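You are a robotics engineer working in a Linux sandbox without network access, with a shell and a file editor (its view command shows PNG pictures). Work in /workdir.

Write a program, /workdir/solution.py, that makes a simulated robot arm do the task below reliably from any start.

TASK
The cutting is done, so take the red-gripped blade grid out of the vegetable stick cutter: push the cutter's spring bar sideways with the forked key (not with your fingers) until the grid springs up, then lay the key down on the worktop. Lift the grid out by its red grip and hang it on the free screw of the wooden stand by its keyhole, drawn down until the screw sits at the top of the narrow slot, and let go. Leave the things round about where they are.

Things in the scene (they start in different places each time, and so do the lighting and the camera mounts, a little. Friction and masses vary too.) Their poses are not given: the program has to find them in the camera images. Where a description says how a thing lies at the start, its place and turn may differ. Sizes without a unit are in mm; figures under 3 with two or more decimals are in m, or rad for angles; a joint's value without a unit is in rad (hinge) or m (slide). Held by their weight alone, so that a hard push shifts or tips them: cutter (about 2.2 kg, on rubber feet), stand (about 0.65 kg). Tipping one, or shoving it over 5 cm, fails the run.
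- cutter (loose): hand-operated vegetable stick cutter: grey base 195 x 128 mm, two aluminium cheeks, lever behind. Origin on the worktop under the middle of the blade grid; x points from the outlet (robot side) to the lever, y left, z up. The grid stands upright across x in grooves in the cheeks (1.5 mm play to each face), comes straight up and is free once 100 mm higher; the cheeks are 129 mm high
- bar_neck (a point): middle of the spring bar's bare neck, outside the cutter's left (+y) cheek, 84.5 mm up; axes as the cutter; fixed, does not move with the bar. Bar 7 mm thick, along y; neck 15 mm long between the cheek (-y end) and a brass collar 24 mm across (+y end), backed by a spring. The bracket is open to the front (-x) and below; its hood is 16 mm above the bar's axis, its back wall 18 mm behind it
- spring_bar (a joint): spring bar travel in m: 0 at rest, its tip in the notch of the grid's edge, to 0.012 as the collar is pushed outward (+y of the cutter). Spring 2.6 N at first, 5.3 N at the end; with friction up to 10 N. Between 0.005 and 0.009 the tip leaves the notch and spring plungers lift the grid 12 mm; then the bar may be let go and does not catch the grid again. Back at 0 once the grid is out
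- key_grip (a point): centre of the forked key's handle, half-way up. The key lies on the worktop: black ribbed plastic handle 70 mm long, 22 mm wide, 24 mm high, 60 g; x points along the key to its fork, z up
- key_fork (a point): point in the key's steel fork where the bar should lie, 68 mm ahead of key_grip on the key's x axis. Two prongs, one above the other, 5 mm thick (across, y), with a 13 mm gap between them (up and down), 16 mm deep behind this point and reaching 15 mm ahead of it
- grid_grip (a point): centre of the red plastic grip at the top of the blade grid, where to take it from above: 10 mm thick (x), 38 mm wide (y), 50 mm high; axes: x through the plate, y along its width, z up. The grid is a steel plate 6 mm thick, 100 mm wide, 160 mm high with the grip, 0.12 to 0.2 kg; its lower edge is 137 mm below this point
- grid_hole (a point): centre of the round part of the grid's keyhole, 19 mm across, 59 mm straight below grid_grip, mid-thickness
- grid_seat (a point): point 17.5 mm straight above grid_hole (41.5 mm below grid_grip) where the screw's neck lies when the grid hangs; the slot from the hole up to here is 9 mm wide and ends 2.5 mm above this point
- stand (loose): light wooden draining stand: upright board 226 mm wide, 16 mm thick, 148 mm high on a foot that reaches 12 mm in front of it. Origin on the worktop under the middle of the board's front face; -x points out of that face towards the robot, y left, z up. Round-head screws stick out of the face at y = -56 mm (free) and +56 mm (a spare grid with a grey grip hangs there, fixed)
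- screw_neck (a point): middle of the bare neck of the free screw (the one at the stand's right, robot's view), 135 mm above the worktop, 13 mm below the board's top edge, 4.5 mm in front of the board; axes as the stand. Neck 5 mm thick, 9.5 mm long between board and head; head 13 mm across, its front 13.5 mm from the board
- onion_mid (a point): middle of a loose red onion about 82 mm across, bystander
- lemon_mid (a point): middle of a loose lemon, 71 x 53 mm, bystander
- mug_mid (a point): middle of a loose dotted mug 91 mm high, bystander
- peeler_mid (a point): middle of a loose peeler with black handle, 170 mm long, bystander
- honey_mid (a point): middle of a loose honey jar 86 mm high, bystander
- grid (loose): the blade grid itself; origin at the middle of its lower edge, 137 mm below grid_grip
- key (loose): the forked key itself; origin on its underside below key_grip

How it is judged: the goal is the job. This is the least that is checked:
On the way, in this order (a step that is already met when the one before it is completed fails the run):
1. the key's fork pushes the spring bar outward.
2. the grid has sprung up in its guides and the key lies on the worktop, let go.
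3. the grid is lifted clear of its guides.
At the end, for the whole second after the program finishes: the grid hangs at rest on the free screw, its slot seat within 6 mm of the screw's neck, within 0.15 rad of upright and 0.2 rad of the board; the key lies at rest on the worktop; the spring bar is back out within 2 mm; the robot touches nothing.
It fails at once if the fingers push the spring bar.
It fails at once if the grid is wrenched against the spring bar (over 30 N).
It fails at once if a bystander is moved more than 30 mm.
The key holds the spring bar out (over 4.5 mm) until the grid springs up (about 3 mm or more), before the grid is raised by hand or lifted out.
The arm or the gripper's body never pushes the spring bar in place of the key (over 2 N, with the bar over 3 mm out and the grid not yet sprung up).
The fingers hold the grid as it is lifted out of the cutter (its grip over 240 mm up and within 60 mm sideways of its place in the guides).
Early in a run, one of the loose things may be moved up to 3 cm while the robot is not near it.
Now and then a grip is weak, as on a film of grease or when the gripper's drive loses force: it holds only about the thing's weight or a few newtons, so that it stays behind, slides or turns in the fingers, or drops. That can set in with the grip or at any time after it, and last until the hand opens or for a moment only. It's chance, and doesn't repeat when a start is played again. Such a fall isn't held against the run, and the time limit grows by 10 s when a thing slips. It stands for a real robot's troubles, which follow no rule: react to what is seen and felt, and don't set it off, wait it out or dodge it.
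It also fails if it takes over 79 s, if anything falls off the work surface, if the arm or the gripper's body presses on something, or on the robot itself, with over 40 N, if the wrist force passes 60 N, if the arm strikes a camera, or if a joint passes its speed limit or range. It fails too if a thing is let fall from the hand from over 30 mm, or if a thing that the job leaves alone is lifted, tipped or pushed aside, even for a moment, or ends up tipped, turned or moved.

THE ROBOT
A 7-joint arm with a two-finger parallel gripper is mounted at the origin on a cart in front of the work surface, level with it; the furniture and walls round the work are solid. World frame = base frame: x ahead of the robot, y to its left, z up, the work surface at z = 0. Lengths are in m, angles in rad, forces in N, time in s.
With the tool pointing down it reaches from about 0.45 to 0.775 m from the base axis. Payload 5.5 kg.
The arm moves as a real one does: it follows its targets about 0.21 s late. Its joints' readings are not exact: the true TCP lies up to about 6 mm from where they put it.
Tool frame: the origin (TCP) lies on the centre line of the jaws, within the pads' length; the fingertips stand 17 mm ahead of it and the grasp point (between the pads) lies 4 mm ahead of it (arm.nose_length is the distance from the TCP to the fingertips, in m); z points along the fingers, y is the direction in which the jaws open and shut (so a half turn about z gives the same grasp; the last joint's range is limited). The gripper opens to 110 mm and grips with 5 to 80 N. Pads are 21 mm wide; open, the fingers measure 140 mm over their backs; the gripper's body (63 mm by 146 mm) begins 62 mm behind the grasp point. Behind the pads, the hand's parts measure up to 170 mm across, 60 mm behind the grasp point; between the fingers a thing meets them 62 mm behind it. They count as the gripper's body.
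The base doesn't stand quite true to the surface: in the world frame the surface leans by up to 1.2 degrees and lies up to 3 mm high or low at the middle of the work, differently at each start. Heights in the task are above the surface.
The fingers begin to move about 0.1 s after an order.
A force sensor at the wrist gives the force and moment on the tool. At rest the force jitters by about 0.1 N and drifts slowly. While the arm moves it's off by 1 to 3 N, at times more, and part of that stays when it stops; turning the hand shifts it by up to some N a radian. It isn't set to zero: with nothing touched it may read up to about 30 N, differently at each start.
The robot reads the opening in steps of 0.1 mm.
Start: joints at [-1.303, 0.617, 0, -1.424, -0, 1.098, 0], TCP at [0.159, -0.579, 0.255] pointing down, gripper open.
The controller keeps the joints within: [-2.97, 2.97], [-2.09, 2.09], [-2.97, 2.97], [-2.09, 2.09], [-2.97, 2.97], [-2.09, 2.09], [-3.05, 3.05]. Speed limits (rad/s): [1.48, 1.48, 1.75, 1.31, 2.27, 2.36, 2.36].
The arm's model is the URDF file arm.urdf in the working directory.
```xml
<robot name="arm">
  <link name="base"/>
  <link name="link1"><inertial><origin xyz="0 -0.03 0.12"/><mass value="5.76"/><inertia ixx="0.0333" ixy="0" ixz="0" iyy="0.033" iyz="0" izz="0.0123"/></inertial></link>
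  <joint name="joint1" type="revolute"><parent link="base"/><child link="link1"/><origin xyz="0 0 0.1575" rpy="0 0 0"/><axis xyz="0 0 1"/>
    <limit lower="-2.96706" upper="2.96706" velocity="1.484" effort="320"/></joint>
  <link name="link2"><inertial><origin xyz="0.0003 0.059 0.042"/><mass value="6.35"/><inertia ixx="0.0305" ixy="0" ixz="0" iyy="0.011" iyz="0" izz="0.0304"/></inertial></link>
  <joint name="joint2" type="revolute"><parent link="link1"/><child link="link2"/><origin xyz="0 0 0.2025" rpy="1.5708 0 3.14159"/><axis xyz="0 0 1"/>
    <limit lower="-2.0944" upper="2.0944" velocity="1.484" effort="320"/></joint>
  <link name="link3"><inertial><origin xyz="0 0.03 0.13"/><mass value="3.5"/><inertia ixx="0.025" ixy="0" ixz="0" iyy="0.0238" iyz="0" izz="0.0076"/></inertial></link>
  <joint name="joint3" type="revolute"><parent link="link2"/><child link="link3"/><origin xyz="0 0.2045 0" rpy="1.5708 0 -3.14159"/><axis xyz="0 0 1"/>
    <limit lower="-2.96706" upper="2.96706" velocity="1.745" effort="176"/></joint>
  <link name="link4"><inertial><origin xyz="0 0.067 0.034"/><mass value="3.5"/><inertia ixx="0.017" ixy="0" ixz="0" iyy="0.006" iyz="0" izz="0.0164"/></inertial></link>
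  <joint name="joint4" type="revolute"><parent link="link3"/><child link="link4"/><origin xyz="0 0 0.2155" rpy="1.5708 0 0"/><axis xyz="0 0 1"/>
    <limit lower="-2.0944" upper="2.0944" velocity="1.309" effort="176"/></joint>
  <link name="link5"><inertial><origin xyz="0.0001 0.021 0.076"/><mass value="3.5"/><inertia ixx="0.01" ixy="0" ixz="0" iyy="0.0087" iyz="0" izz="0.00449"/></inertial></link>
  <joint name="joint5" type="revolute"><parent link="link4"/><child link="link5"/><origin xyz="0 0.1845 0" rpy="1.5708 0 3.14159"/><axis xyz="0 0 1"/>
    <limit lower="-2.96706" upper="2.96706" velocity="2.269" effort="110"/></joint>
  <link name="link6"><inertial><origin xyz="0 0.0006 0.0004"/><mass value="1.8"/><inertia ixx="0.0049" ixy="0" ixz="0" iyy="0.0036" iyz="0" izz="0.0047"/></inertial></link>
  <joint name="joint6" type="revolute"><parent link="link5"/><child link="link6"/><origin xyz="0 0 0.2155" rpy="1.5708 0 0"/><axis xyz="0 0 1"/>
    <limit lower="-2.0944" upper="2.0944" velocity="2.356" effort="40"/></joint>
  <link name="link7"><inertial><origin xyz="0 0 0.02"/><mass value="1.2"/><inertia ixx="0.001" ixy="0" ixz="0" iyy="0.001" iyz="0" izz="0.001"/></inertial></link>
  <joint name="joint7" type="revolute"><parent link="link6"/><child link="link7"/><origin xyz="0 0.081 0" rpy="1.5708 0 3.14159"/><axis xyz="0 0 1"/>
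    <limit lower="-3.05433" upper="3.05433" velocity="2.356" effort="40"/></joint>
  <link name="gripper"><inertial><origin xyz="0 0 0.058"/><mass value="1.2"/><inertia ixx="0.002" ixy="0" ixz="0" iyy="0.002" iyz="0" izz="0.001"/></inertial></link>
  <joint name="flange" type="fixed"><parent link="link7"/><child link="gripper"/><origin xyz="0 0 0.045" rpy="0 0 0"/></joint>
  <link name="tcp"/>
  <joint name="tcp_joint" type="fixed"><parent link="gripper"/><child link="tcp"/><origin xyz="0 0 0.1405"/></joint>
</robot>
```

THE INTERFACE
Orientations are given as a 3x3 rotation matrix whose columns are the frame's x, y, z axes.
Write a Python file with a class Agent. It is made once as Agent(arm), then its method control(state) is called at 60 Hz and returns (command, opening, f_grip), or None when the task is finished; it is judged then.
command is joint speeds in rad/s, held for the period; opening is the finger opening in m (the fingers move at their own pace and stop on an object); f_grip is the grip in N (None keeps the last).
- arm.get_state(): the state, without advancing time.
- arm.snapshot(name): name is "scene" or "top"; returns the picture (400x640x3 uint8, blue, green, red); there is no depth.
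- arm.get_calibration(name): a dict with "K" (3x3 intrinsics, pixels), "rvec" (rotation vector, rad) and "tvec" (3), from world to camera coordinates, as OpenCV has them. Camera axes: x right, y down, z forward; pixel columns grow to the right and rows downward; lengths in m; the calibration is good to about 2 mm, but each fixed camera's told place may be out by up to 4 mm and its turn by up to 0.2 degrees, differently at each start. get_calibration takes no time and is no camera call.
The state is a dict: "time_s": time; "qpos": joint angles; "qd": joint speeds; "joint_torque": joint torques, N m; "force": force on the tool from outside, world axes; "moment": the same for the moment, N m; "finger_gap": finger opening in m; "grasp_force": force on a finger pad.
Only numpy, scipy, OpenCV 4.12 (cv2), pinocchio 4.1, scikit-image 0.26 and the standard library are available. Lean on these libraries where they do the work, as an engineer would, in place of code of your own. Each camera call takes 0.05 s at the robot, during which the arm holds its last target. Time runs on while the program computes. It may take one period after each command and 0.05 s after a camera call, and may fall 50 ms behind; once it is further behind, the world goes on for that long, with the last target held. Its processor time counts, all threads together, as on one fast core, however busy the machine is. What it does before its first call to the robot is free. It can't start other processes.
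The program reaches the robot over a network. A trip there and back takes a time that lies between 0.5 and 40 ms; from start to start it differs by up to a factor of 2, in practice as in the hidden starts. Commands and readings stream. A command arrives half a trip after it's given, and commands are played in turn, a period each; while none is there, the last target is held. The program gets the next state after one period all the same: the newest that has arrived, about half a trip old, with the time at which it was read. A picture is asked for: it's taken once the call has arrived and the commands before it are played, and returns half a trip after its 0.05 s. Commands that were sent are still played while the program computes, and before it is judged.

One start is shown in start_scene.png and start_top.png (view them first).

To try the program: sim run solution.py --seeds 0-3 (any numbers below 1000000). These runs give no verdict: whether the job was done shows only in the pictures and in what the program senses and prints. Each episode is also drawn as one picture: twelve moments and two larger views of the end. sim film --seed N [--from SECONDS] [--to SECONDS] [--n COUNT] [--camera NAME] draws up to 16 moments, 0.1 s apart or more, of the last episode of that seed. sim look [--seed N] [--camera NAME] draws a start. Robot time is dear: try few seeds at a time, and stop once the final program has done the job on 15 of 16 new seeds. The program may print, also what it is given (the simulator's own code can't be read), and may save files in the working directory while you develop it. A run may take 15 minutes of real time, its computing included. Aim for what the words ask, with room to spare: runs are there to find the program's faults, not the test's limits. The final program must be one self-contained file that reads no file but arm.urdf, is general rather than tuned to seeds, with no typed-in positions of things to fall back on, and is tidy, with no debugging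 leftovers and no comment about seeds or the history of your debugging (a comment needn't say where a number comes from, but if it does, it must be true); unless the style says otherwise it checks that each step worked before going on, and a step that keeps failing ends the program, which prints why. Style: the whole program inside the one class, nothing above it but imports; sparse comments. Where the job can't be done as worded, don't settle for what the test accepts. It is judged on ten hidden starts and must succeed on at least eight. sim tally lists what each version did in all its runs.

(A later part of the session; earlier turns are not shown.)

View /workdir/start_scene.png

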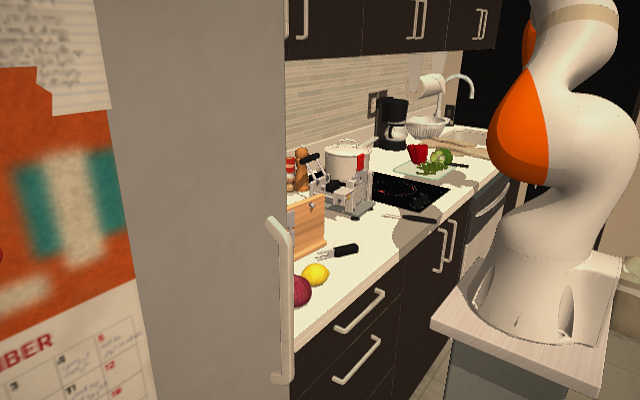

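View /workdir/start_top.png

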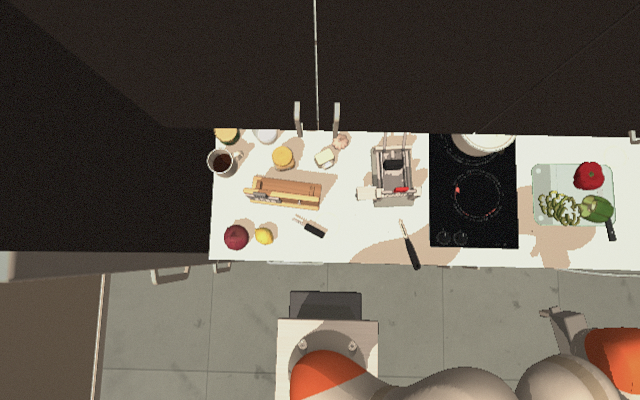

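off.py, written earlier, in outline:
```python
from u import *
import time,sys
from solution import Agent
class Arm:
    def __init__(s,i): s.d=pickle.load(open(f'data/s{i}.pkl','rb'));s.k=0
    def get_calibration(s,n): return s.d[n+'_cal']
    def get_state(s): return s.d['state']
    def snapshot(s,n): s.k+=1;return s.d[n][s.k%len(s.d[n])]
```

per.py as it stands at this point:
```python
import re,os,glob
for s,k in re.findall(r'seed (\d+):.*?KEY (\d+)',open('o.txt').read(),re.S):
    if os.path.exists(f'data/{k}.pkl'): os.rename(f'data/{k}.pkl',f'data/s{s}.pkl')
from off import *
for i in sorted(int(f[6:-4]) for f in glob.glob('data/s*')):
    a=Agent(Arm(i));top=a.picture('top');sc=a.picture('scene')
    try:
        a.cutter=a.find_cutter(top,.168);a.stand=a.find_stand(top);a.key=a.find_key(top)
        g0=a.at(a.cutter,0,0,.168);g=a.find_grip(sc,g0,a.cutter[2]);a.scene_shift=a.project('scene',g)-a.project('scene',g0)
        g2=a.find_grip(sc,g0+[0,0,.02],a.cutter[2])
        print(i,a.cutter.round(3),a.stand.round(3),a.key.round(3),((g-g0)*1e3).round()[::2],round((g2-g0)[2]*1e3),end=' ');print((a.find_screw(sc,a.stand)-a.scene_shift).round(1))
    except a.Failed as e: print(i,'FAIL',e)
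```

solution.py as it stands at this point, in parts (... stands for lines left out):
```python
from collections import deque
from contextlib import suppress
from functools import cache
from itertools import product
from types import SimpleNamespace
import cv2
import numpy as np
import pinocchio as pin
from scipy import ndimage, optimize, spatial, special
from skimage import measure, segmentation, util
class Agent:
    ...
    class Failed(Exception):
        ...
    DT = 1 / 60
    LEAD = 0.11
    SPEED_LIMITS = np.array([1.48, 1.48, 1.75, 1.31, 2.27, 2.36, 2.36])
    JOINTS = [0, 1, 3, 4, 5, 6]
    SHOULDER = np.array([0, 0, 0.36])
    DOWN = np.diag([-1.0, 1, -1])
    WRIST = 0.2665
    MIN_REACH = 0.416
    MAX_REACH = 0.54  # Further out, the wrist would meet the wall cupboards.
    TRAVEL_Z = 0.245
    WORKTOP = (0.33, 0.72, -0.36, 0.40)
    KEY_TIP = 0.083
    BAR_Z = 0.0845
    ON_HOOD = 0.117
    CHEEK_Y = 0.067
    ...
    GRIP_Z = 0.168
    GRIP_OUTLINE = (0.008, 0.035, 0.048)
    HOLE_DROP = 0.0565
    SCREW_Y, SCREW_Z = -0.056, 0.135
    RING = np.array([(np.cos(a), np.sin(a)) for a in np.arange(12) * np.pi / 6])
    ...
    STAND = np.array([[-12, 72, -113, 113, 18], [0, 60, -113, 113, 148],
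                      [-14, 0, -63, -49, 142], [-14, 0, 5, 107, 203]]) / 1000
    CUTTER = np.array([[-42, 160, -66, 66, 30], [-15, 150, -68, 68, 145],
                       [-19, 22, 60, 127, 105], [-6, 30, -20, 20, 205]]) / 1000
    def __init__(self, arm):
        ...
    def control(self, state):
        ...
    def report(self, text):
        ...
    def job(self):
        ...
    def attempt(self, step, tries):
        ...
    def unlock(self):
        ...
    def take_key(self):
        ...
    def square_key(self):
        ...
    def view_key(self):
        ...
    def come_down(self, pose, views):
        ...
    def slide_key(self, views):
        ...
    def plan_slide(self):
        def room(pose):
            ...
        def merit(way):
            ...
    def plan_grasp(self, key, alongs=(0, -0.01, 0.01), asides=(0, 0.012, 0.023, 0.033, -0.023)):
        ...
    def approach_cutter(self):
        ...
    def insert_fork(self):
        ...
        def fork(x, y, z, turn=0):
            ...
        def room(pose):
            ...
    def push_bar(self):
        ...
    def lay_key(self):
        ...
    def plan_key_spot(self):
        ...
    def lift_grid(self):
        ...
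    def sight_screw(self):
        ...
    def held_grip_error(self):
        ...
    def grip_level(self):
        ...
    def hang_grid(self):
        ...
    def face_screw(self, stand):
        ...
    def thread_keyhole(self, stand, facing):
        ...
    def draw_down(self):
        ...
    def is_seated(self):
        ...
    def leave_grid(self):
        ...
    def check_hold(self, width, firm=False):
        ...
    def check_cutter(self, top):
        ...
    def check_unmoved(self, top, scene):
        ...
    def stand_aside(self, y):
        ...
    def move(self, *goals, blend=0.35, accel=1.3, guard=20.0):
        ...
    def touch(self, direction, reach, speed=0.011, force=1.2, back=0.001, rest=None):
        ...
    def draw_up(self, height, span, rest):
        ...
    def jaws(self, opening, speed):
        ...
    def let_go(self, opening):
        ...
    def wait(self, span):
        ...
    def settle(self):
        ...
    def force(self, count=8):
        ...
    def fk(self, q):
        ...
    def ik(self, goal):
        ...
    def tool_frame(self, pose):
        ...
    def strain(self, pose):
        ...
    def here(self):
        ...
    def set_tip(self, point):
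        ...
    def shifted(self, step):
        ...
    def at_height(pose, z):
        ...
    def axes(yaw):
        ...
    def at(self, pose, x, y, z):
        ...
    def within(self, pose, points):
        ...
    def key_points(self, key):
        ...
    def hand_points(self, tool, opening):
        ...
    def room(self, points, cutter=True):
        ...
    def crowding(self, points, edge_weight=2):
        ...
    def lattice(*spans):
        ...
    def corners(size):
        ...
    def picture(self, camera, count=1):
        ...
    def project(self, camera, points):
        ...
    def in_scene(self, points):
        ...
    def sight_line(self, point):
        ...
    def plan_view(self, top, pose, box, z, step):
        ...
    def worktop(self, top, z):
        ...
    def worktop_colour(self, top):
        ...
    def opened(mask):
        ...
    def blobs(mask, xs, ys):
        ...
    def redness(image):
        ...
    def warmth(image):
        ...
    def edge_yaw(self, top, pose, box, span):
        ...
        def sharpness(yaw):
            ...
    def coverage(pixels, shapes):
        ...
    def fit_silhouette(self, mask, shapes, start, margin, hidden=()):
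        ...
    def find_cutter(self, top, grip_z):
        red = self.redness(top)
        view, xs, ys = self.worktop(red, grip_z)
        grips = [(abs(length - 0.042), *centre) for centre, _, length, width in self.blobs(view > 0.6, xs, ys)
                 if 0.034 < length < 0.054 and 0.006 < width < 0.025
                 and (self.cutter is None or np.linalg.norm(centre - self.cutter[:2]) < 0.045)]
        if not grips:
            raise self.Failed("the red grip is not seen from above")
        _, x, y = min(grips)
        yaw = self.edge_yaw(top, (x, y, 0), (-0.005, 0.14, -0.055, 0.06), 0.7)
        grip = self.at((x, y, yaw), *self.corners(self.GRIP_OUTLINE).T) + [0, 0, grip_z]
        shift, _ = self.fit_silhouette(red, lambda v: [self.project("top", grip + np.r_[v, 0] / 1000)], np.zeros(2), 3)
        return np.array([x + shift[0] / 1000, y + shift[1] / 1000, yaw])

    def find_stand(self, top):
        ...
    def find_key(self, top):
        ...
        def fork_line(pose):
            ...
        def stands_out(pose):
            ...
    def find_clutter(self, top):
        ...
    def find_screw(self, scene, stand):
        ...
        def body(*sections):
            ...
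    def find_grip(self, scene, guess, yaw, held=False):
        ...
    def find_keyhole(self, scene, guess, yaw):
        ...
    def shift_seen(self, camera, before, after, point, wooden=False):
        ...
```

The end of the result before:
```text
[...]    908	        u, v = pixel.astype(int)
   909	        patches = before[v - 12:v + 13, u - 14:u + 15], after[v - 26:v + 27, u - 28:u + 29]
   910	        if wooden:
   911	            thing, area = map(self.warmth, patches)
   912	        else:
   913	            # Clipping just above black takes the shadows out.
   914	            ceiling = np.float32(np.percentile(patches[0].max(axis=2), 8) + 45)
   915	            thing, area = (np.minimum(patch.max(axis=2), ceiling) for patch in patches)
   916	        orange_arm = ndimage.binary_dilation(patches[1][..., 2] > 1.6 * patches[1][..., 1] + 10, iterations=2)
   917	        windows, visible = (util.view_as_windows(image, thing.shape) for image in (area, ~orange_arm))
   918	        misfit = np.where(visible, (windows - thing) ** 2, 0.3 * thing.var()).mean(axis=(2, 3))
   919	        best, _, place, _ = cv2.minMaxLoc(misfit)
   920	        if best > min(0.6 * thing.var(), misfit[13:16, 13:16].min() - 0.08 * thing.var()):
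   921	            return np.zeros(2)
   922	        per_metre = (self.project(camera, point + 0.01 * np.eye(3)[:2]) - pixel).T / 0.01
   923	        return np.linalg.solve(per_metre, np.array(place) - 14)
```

```bash
cd /workdir && cat > t112.py <<'E'
from off import *
import glob
from scipy import ndimage
for i in sorted(int(f[6:-4]) for f in glob.glob('data/s*')):
    a=Agent(Arm(i));top=a.picture('top');red=a.redness(top)
    view,xs,ys=a.worktop(red,.168)
    c=[(centre.round(3),round(ang,2),round(l,3),round(w,3)) for centre,ang,l,w in a.blobs(view>.6,xs,ys) if .034<l<.054 and .006<w<.025]
    print(i,c)
    if i==112:
        cv2.imwrite('pics/i.png',np.vstack([top,np.dstack([red*255]*3)]))
E
python3 t112.py
```

View /workdir/pics/i.png

```text
0 [(array([ 0.538, -0.201]), np.float64(1.46), np.float64(0.039), np.float64(0.017))]
1 [(array([ 0.562, -0.195]), np.float64(1.89), np.float64(0.044), np.float64(0.015))]
2 [(array([ 0.567, -0.207]), np.float64(1.51), np.float64(0.04), np.float64(0.019))]
3 [(array([ 0.533, -0.168]), np.float64(1.75), np.float64(0.039), np.float64(0.016))]
4 [(array([ 0.528, -0.127]), np.float64(1.45), np.float64(0.039), np.float64(0.017))]
5 [(array([ 0.561, -0.148]), np.float64(1.64), np.float64(0.039), np.float64(0.019))]
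6 [(array([ 0.517, -0.166]), np.float64(1.82), np.float64(0.041), np.float64(0.013))]
7 [(array([ 0.512, -0.215]), np.float64(1.6), np.float64(0.043), np.float64(0.015))]
8 [(array([ 0.548, -0.188]), np.float64(1.83), np.float64(0.042), np.float64(0.016))]
9 [(array([ 0.554, -0.185]), np.float64(1.83), np.float64(0.041), np.float64(0.015))]
10 [(array([ 0.547, -0.205]), np.float64(1.54), np.float64(0.04), np.float64(0.017))]
11 [(array([ 0.558, -0.163]), np.float64(1.47), np.float64(0.039), np.float64(0.019))]
12 [(array([ 0.512, -0.131]), np.float64(1.53), np.float64(0.038), np.float64(0.016))]
13 [(array([ 0.544, -0.138]), np.float64(1.57), np.float64(0.038), np.float64(0.015))]
14 [(array([ 0.526, -0.2  ]), np.float64(1.84), np.float64(0.042), np.float64(0.015)), (array([ 0.54 , -0.355]), np.float64(2.99), np.float64(0.036), np.float64(0.008))]
15 [(array([ 0.509, -0.212]), np.float64(1.54), np.float64(0.038), np.float64(0.015))]
302 [(array([ 0.554, -0.183]), np.float64(1.72), np.float64(0.04), np.float64(0.017))]
311 [(array([ 0.509, -0.139]), np.float64(1.76), np.float64(0.04), np.float64(0.015))]
411 [(array([ 0.526, -0.175]), np.float64(1.79), np.float64(0.041), np.float64(0.015)), (array([ 0.538, -0.357]), np.float64(3.05), np.float64(0.037), np.float64(0.006))]
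415 [(array([ 0.564, -0.228]), np.float64(1.62), np.float64(0.038), np.float64(0.012))]
500 [(array([ 0.536, -0.191]), np.float64(1.62), np.float64(0.04), np.float64(0.013))]
501 [(array([ 0.539, -0.357]), np.float64(3.09), np.float64(0.044), np.float64(0.006)), (array([ 0.525, -0.223]), np.float64(1.67), np.float64(0.043), np.float64(0.015))]
502 [(array([ 0.519, -0.196]), np.float64(1.64), np.float64(0.042), np.float64(0.015))]
503 [(array([ 0.52 , -0.181]), np.float64(1.69), np.float64(0.042), np.float64(0.016))]
504 [(array([ 0.553, -0.193]), np.float64(1.8), np.float64(0.043), np.float64(0.014))]
505 [(array([ 0.561, -0.183]), np.float64(1.87), np.float64(0.043), np.float64(0.016))]
506 [(array([ 0.533, -0.186]), np.float64(1.64), np.float64(0.043), np.float64(0.017))]
507 [(array([ 0.509, -0.123]), np.float64(1.57), np.float64(0.039), np.float64(0.016)), (array([ 0.54 , -0.356]), np.float64(3.05), np.float64(0.04), np.float64(0.008))]
508 [(array([ 0.536, -0.205]), np.float64(1.55), np.float64(0.039), np.float64(0.016))]
509 [(array([ 0.539, -0.192]), np.float64(1.72), np.float64(0.041), np.float64(0.017))]
510 [(array([ 0.507, -0.215]), np.float64(1.64), np.float64(0.042), np.float64(0.015))]
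511 [(array([ 0.51 , -0.236]), np.float64(1.84), np.float64(0.044), np.float64(0.014))]
512 [(array([ 0.458, -0.161]), np.float64(1.53), np.float64(0.04), np.float64(0.014))]
513 [(array([ 0.529, -0.202]), np.float64(1.62), np.float64(0.041), np.float64(0.016))]
514 [(array([ 0.489, -0.142]), np.float64(1.62), np.float64(0.04), np.float64(0.013))]
515 [(array([ 0.576, -0.228]), np.float64(1.89), np.float64(0.042), np.float64(0.015))]
516 [(array([ 0.542, -0.356]), np.float64(3.0), np.float64(0.035), np.float64(0.007)), (array([ 0.532, -0.225]), np.float64(1.67), np.float64(0.041), np.float64(0.015))]
517 [(array([ 0.482, -0.147]), np.float64(1.53), np.float64(0.039), np.float64(0.016))]
518 [(array([ 0.558, -0.209]), np.float64(1.83), np.float64(0.041), np.float64(0.016))]
519 [(array([ 0.536, -0.181]), np.float64(1.66), np.float64(0.04), np.float64(0.018))]
520 [(array([ 0.526, -0.154]), np.float64(1.55), np.float64(0.038), np.float64(0.015))]
521 [(array([ 0.498, -0.148]), np.float64(1.46), np.float64(0.04), np.float64(0.015))]
522 [(array([ 0.535, -0.155]), np.float64(1.56), np.float64(0.041), np.float64(0.017))]
523 [(array([ 0.521, -0.216]), np.float64(1.68), np.float64(0.041), np.float64(0.013))]
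524 [(array([ 0.519, -0.188]), np.float64(1.61), np.float64(0.038), np.float64(0.017))]
525 [(array([ 0.537, -0.215]), np.float64(1.52), np.float64(0.039), np.float64(0.018))]
526 [(array([ 0.537, -0.197]), np.float64(1.79), np.float64(0.037), np.float64(0.013))]
527 [(array([ 0.505, -0.133]), np.float64(1.64), np.float64(0.041), np.float64(0.016))]
528 [(array([ 0.527, -0.173]), np.float64(1.52), np.float64(0.04), np.float64(0.016)), (array([ 0.547, -0.357]), np.float64(3.08), np.float64(0.036), np.float64(0.007))]
529 [(array([ 0.518, -0.192]), np.float64(1.53), np.float64(0.041), np.float64(0.016))]
530 [(array([ 0.517, -0.185]), np.float64(1.63), np.float64(0.04), np.float64(0.015))]
531 [(array([ 0.531, -0.178]), np.float64(1.81), np.float64(0.041), np.float64(0.014))]
532 [(array([ 0.535, -0.172]), np.float64(1.81), np.float64(0.037), np.float64(0.013))]
533 [(array([ 0.542, -0.219]), np.float64(1.62), np.float64(0.04), np.float64(0.016))]
534 [(array([ 0.561, -0.209]), np.float64(1.91), np.float64(0.042), np.float64(0.015))]
535 [(array([ 0.522, -0.159]), np.float64(1.75), np.float64(0.04), np.float64(0.015))]
536 [(array([ 0.533, -0.156]), np.float64(1.84), np.float64(0.042), np.float64(0.014))]
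537 [(array([ 0.547, -0.215]), np.float64(1.75), np.float64(0.039), np.float64(0.015))]
538 [(array([ 0.517, -0.152]), np.float64(1.41), np.float64(0.039), np.float64(0.016))]
539 [(array([ 0.511, -0.13 ]), np.float64(1.59), np.float64(0.039), np.float64(0.017))]
540 [(array([ 0.541, -0.357]), np.float64(3.08), np.float64(0.043), np.float64(0.006)), (array([ 0.538, -0.224]), np.float64(1.74), np.float64(0.041), np.float64(0.015))]
541 [(array([ 0.562, -0.157]), np.float64(1.72), np.float64(0.041), np.float64(0.017))]
542 [(array([ 0.493, -0.133]), np.float64(1.44), np.float64(0.038), np.float64(0.017)), (array([ 0.533, -0.356]), np.float64(3.07), np.float64(0.044), np.float64(0.007))]
543 [(array([ 0.544, -0.206]), np.float64(1.76), np.float64(0.042), np.float64(0.016))]
544 [(array([ 0.534, -0.199]), np.float64(1.52), np.float64(0.039), np.float64(0.016))]
545 [(array([ 0.531, -0.175]), np.float64(1.86), np.float64(0.042), np.float64(0.015))]
546 [(array([ 0.5  , -0.163]), np.float64(1.72), np.float64(0.04), np.float64(0.015))]
547 [(array([ 0.475, -0.118]), np.float64(1.61), np.float64(0.039), np.float64(0.016))]
```

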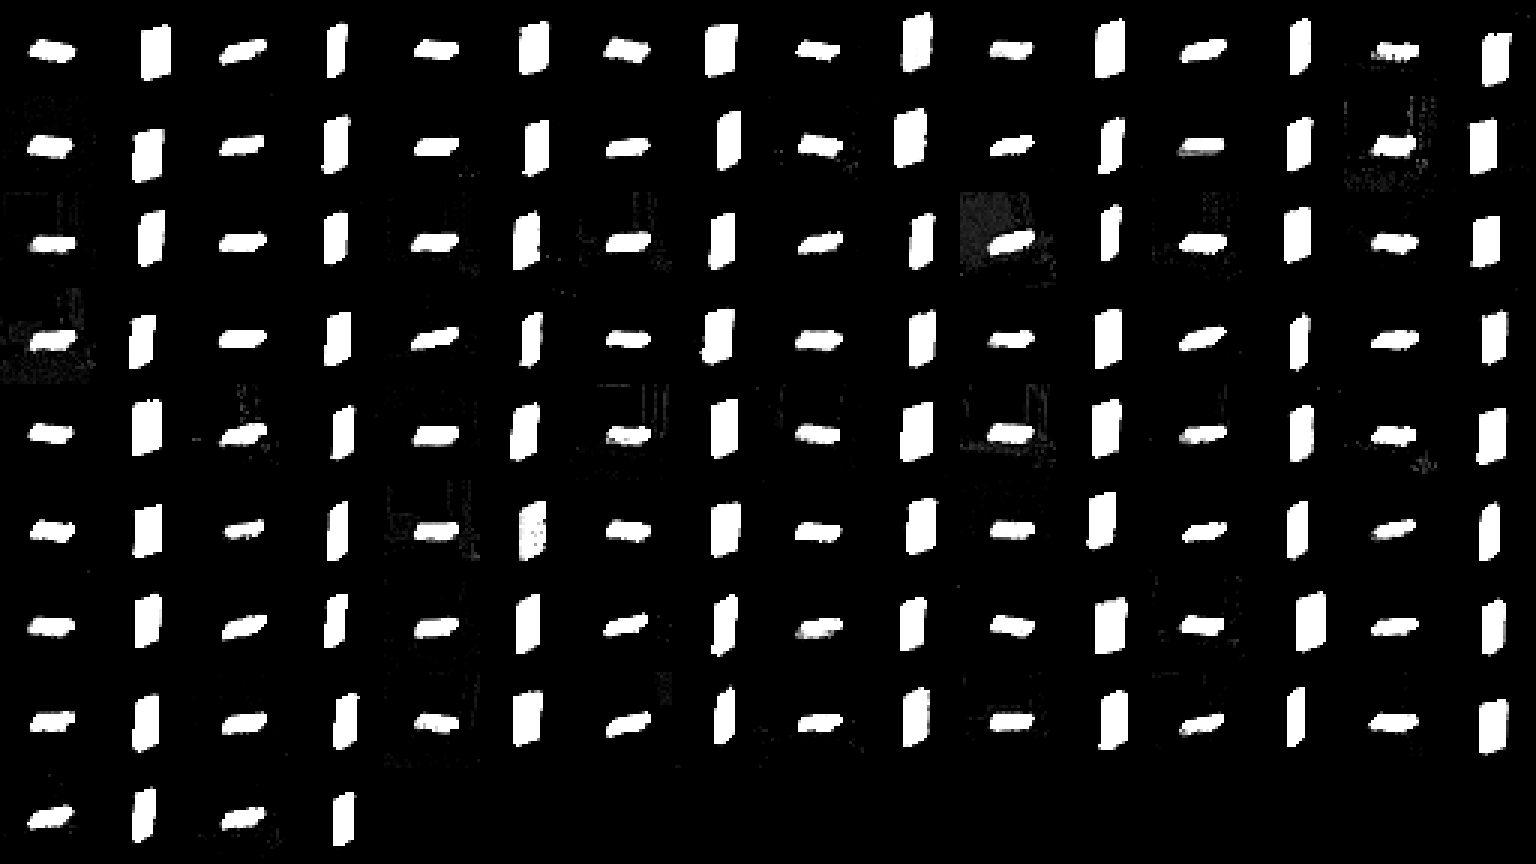

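```bash
cd /workdir && python3 - <<'E'
s=open('solution.py').read()
old='''        grips = [(abs(length - 0.042), *centre) for centre, _, length, width in self.blobs(view > 0.6, xs, ys)
                 if 0.034 < length < 0.054 and 0.006 < width < 0.025
'''
new='''        grips = [(abs(length - 0.041) + abs(width - 0.015), *centre)
                 for centre, angle, length, width in self.blobs(segmentation.clear_border(view > 0.6), xs, ys)
                 if 0.032 < length < 0.054 and 0.006 < width < 0.025 and abs(angle - np.pi / 2) < 0.8
'''
assert old in s
open('solution.py','w').write(s.replace(old,new))
E
python3 reg.py; python3 per.py | grep FAIL; awk 'length>120' solution.py
```

```text
411 [   0.0536   -0.0889    3.     -202.0763 -310.9018 1858.6559    0.0342   -0.1095    0.1043]
500 [  -0.2439    0.2537    0.     -187.6864 -313.1026 2340.9704   -0.2713    0.2549    0.8775]
511 [  -0.718     0.4145    0.     -186.3818 -301.6885 1970.5536   -0.6047    0.4338    0.5376]
523 [-0.4866  1.2922 -3.      0.      0.      0.     -1.7702  1.2353  0.9727]
530 [-0.9709  1.0208 -3.      0.      0.      0.     -1.1341  1.0111  1.1204]
547 [  -0.1526    0.1145    3.     -209.1223 -306.9861 2227.9867   -0.0499    0.0857    0.3591]
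1 49.1333 grip [-0.2047 -0.0264 -2.2869]
100 0.0 find_cutter [-0.0003  0.001   0.    ]
100 27.8 find_cutter [-0.0004  0.0011 -0.006 ]
311 45.7 grip [-2.3249 -0.233  -0.9667]
311 46.7667 grip [-1.4496 -0.1352 -2.2015]
[-0.2337 -0.0049 -0.2288] [0.3795 0.0672 0.5276] 275
```

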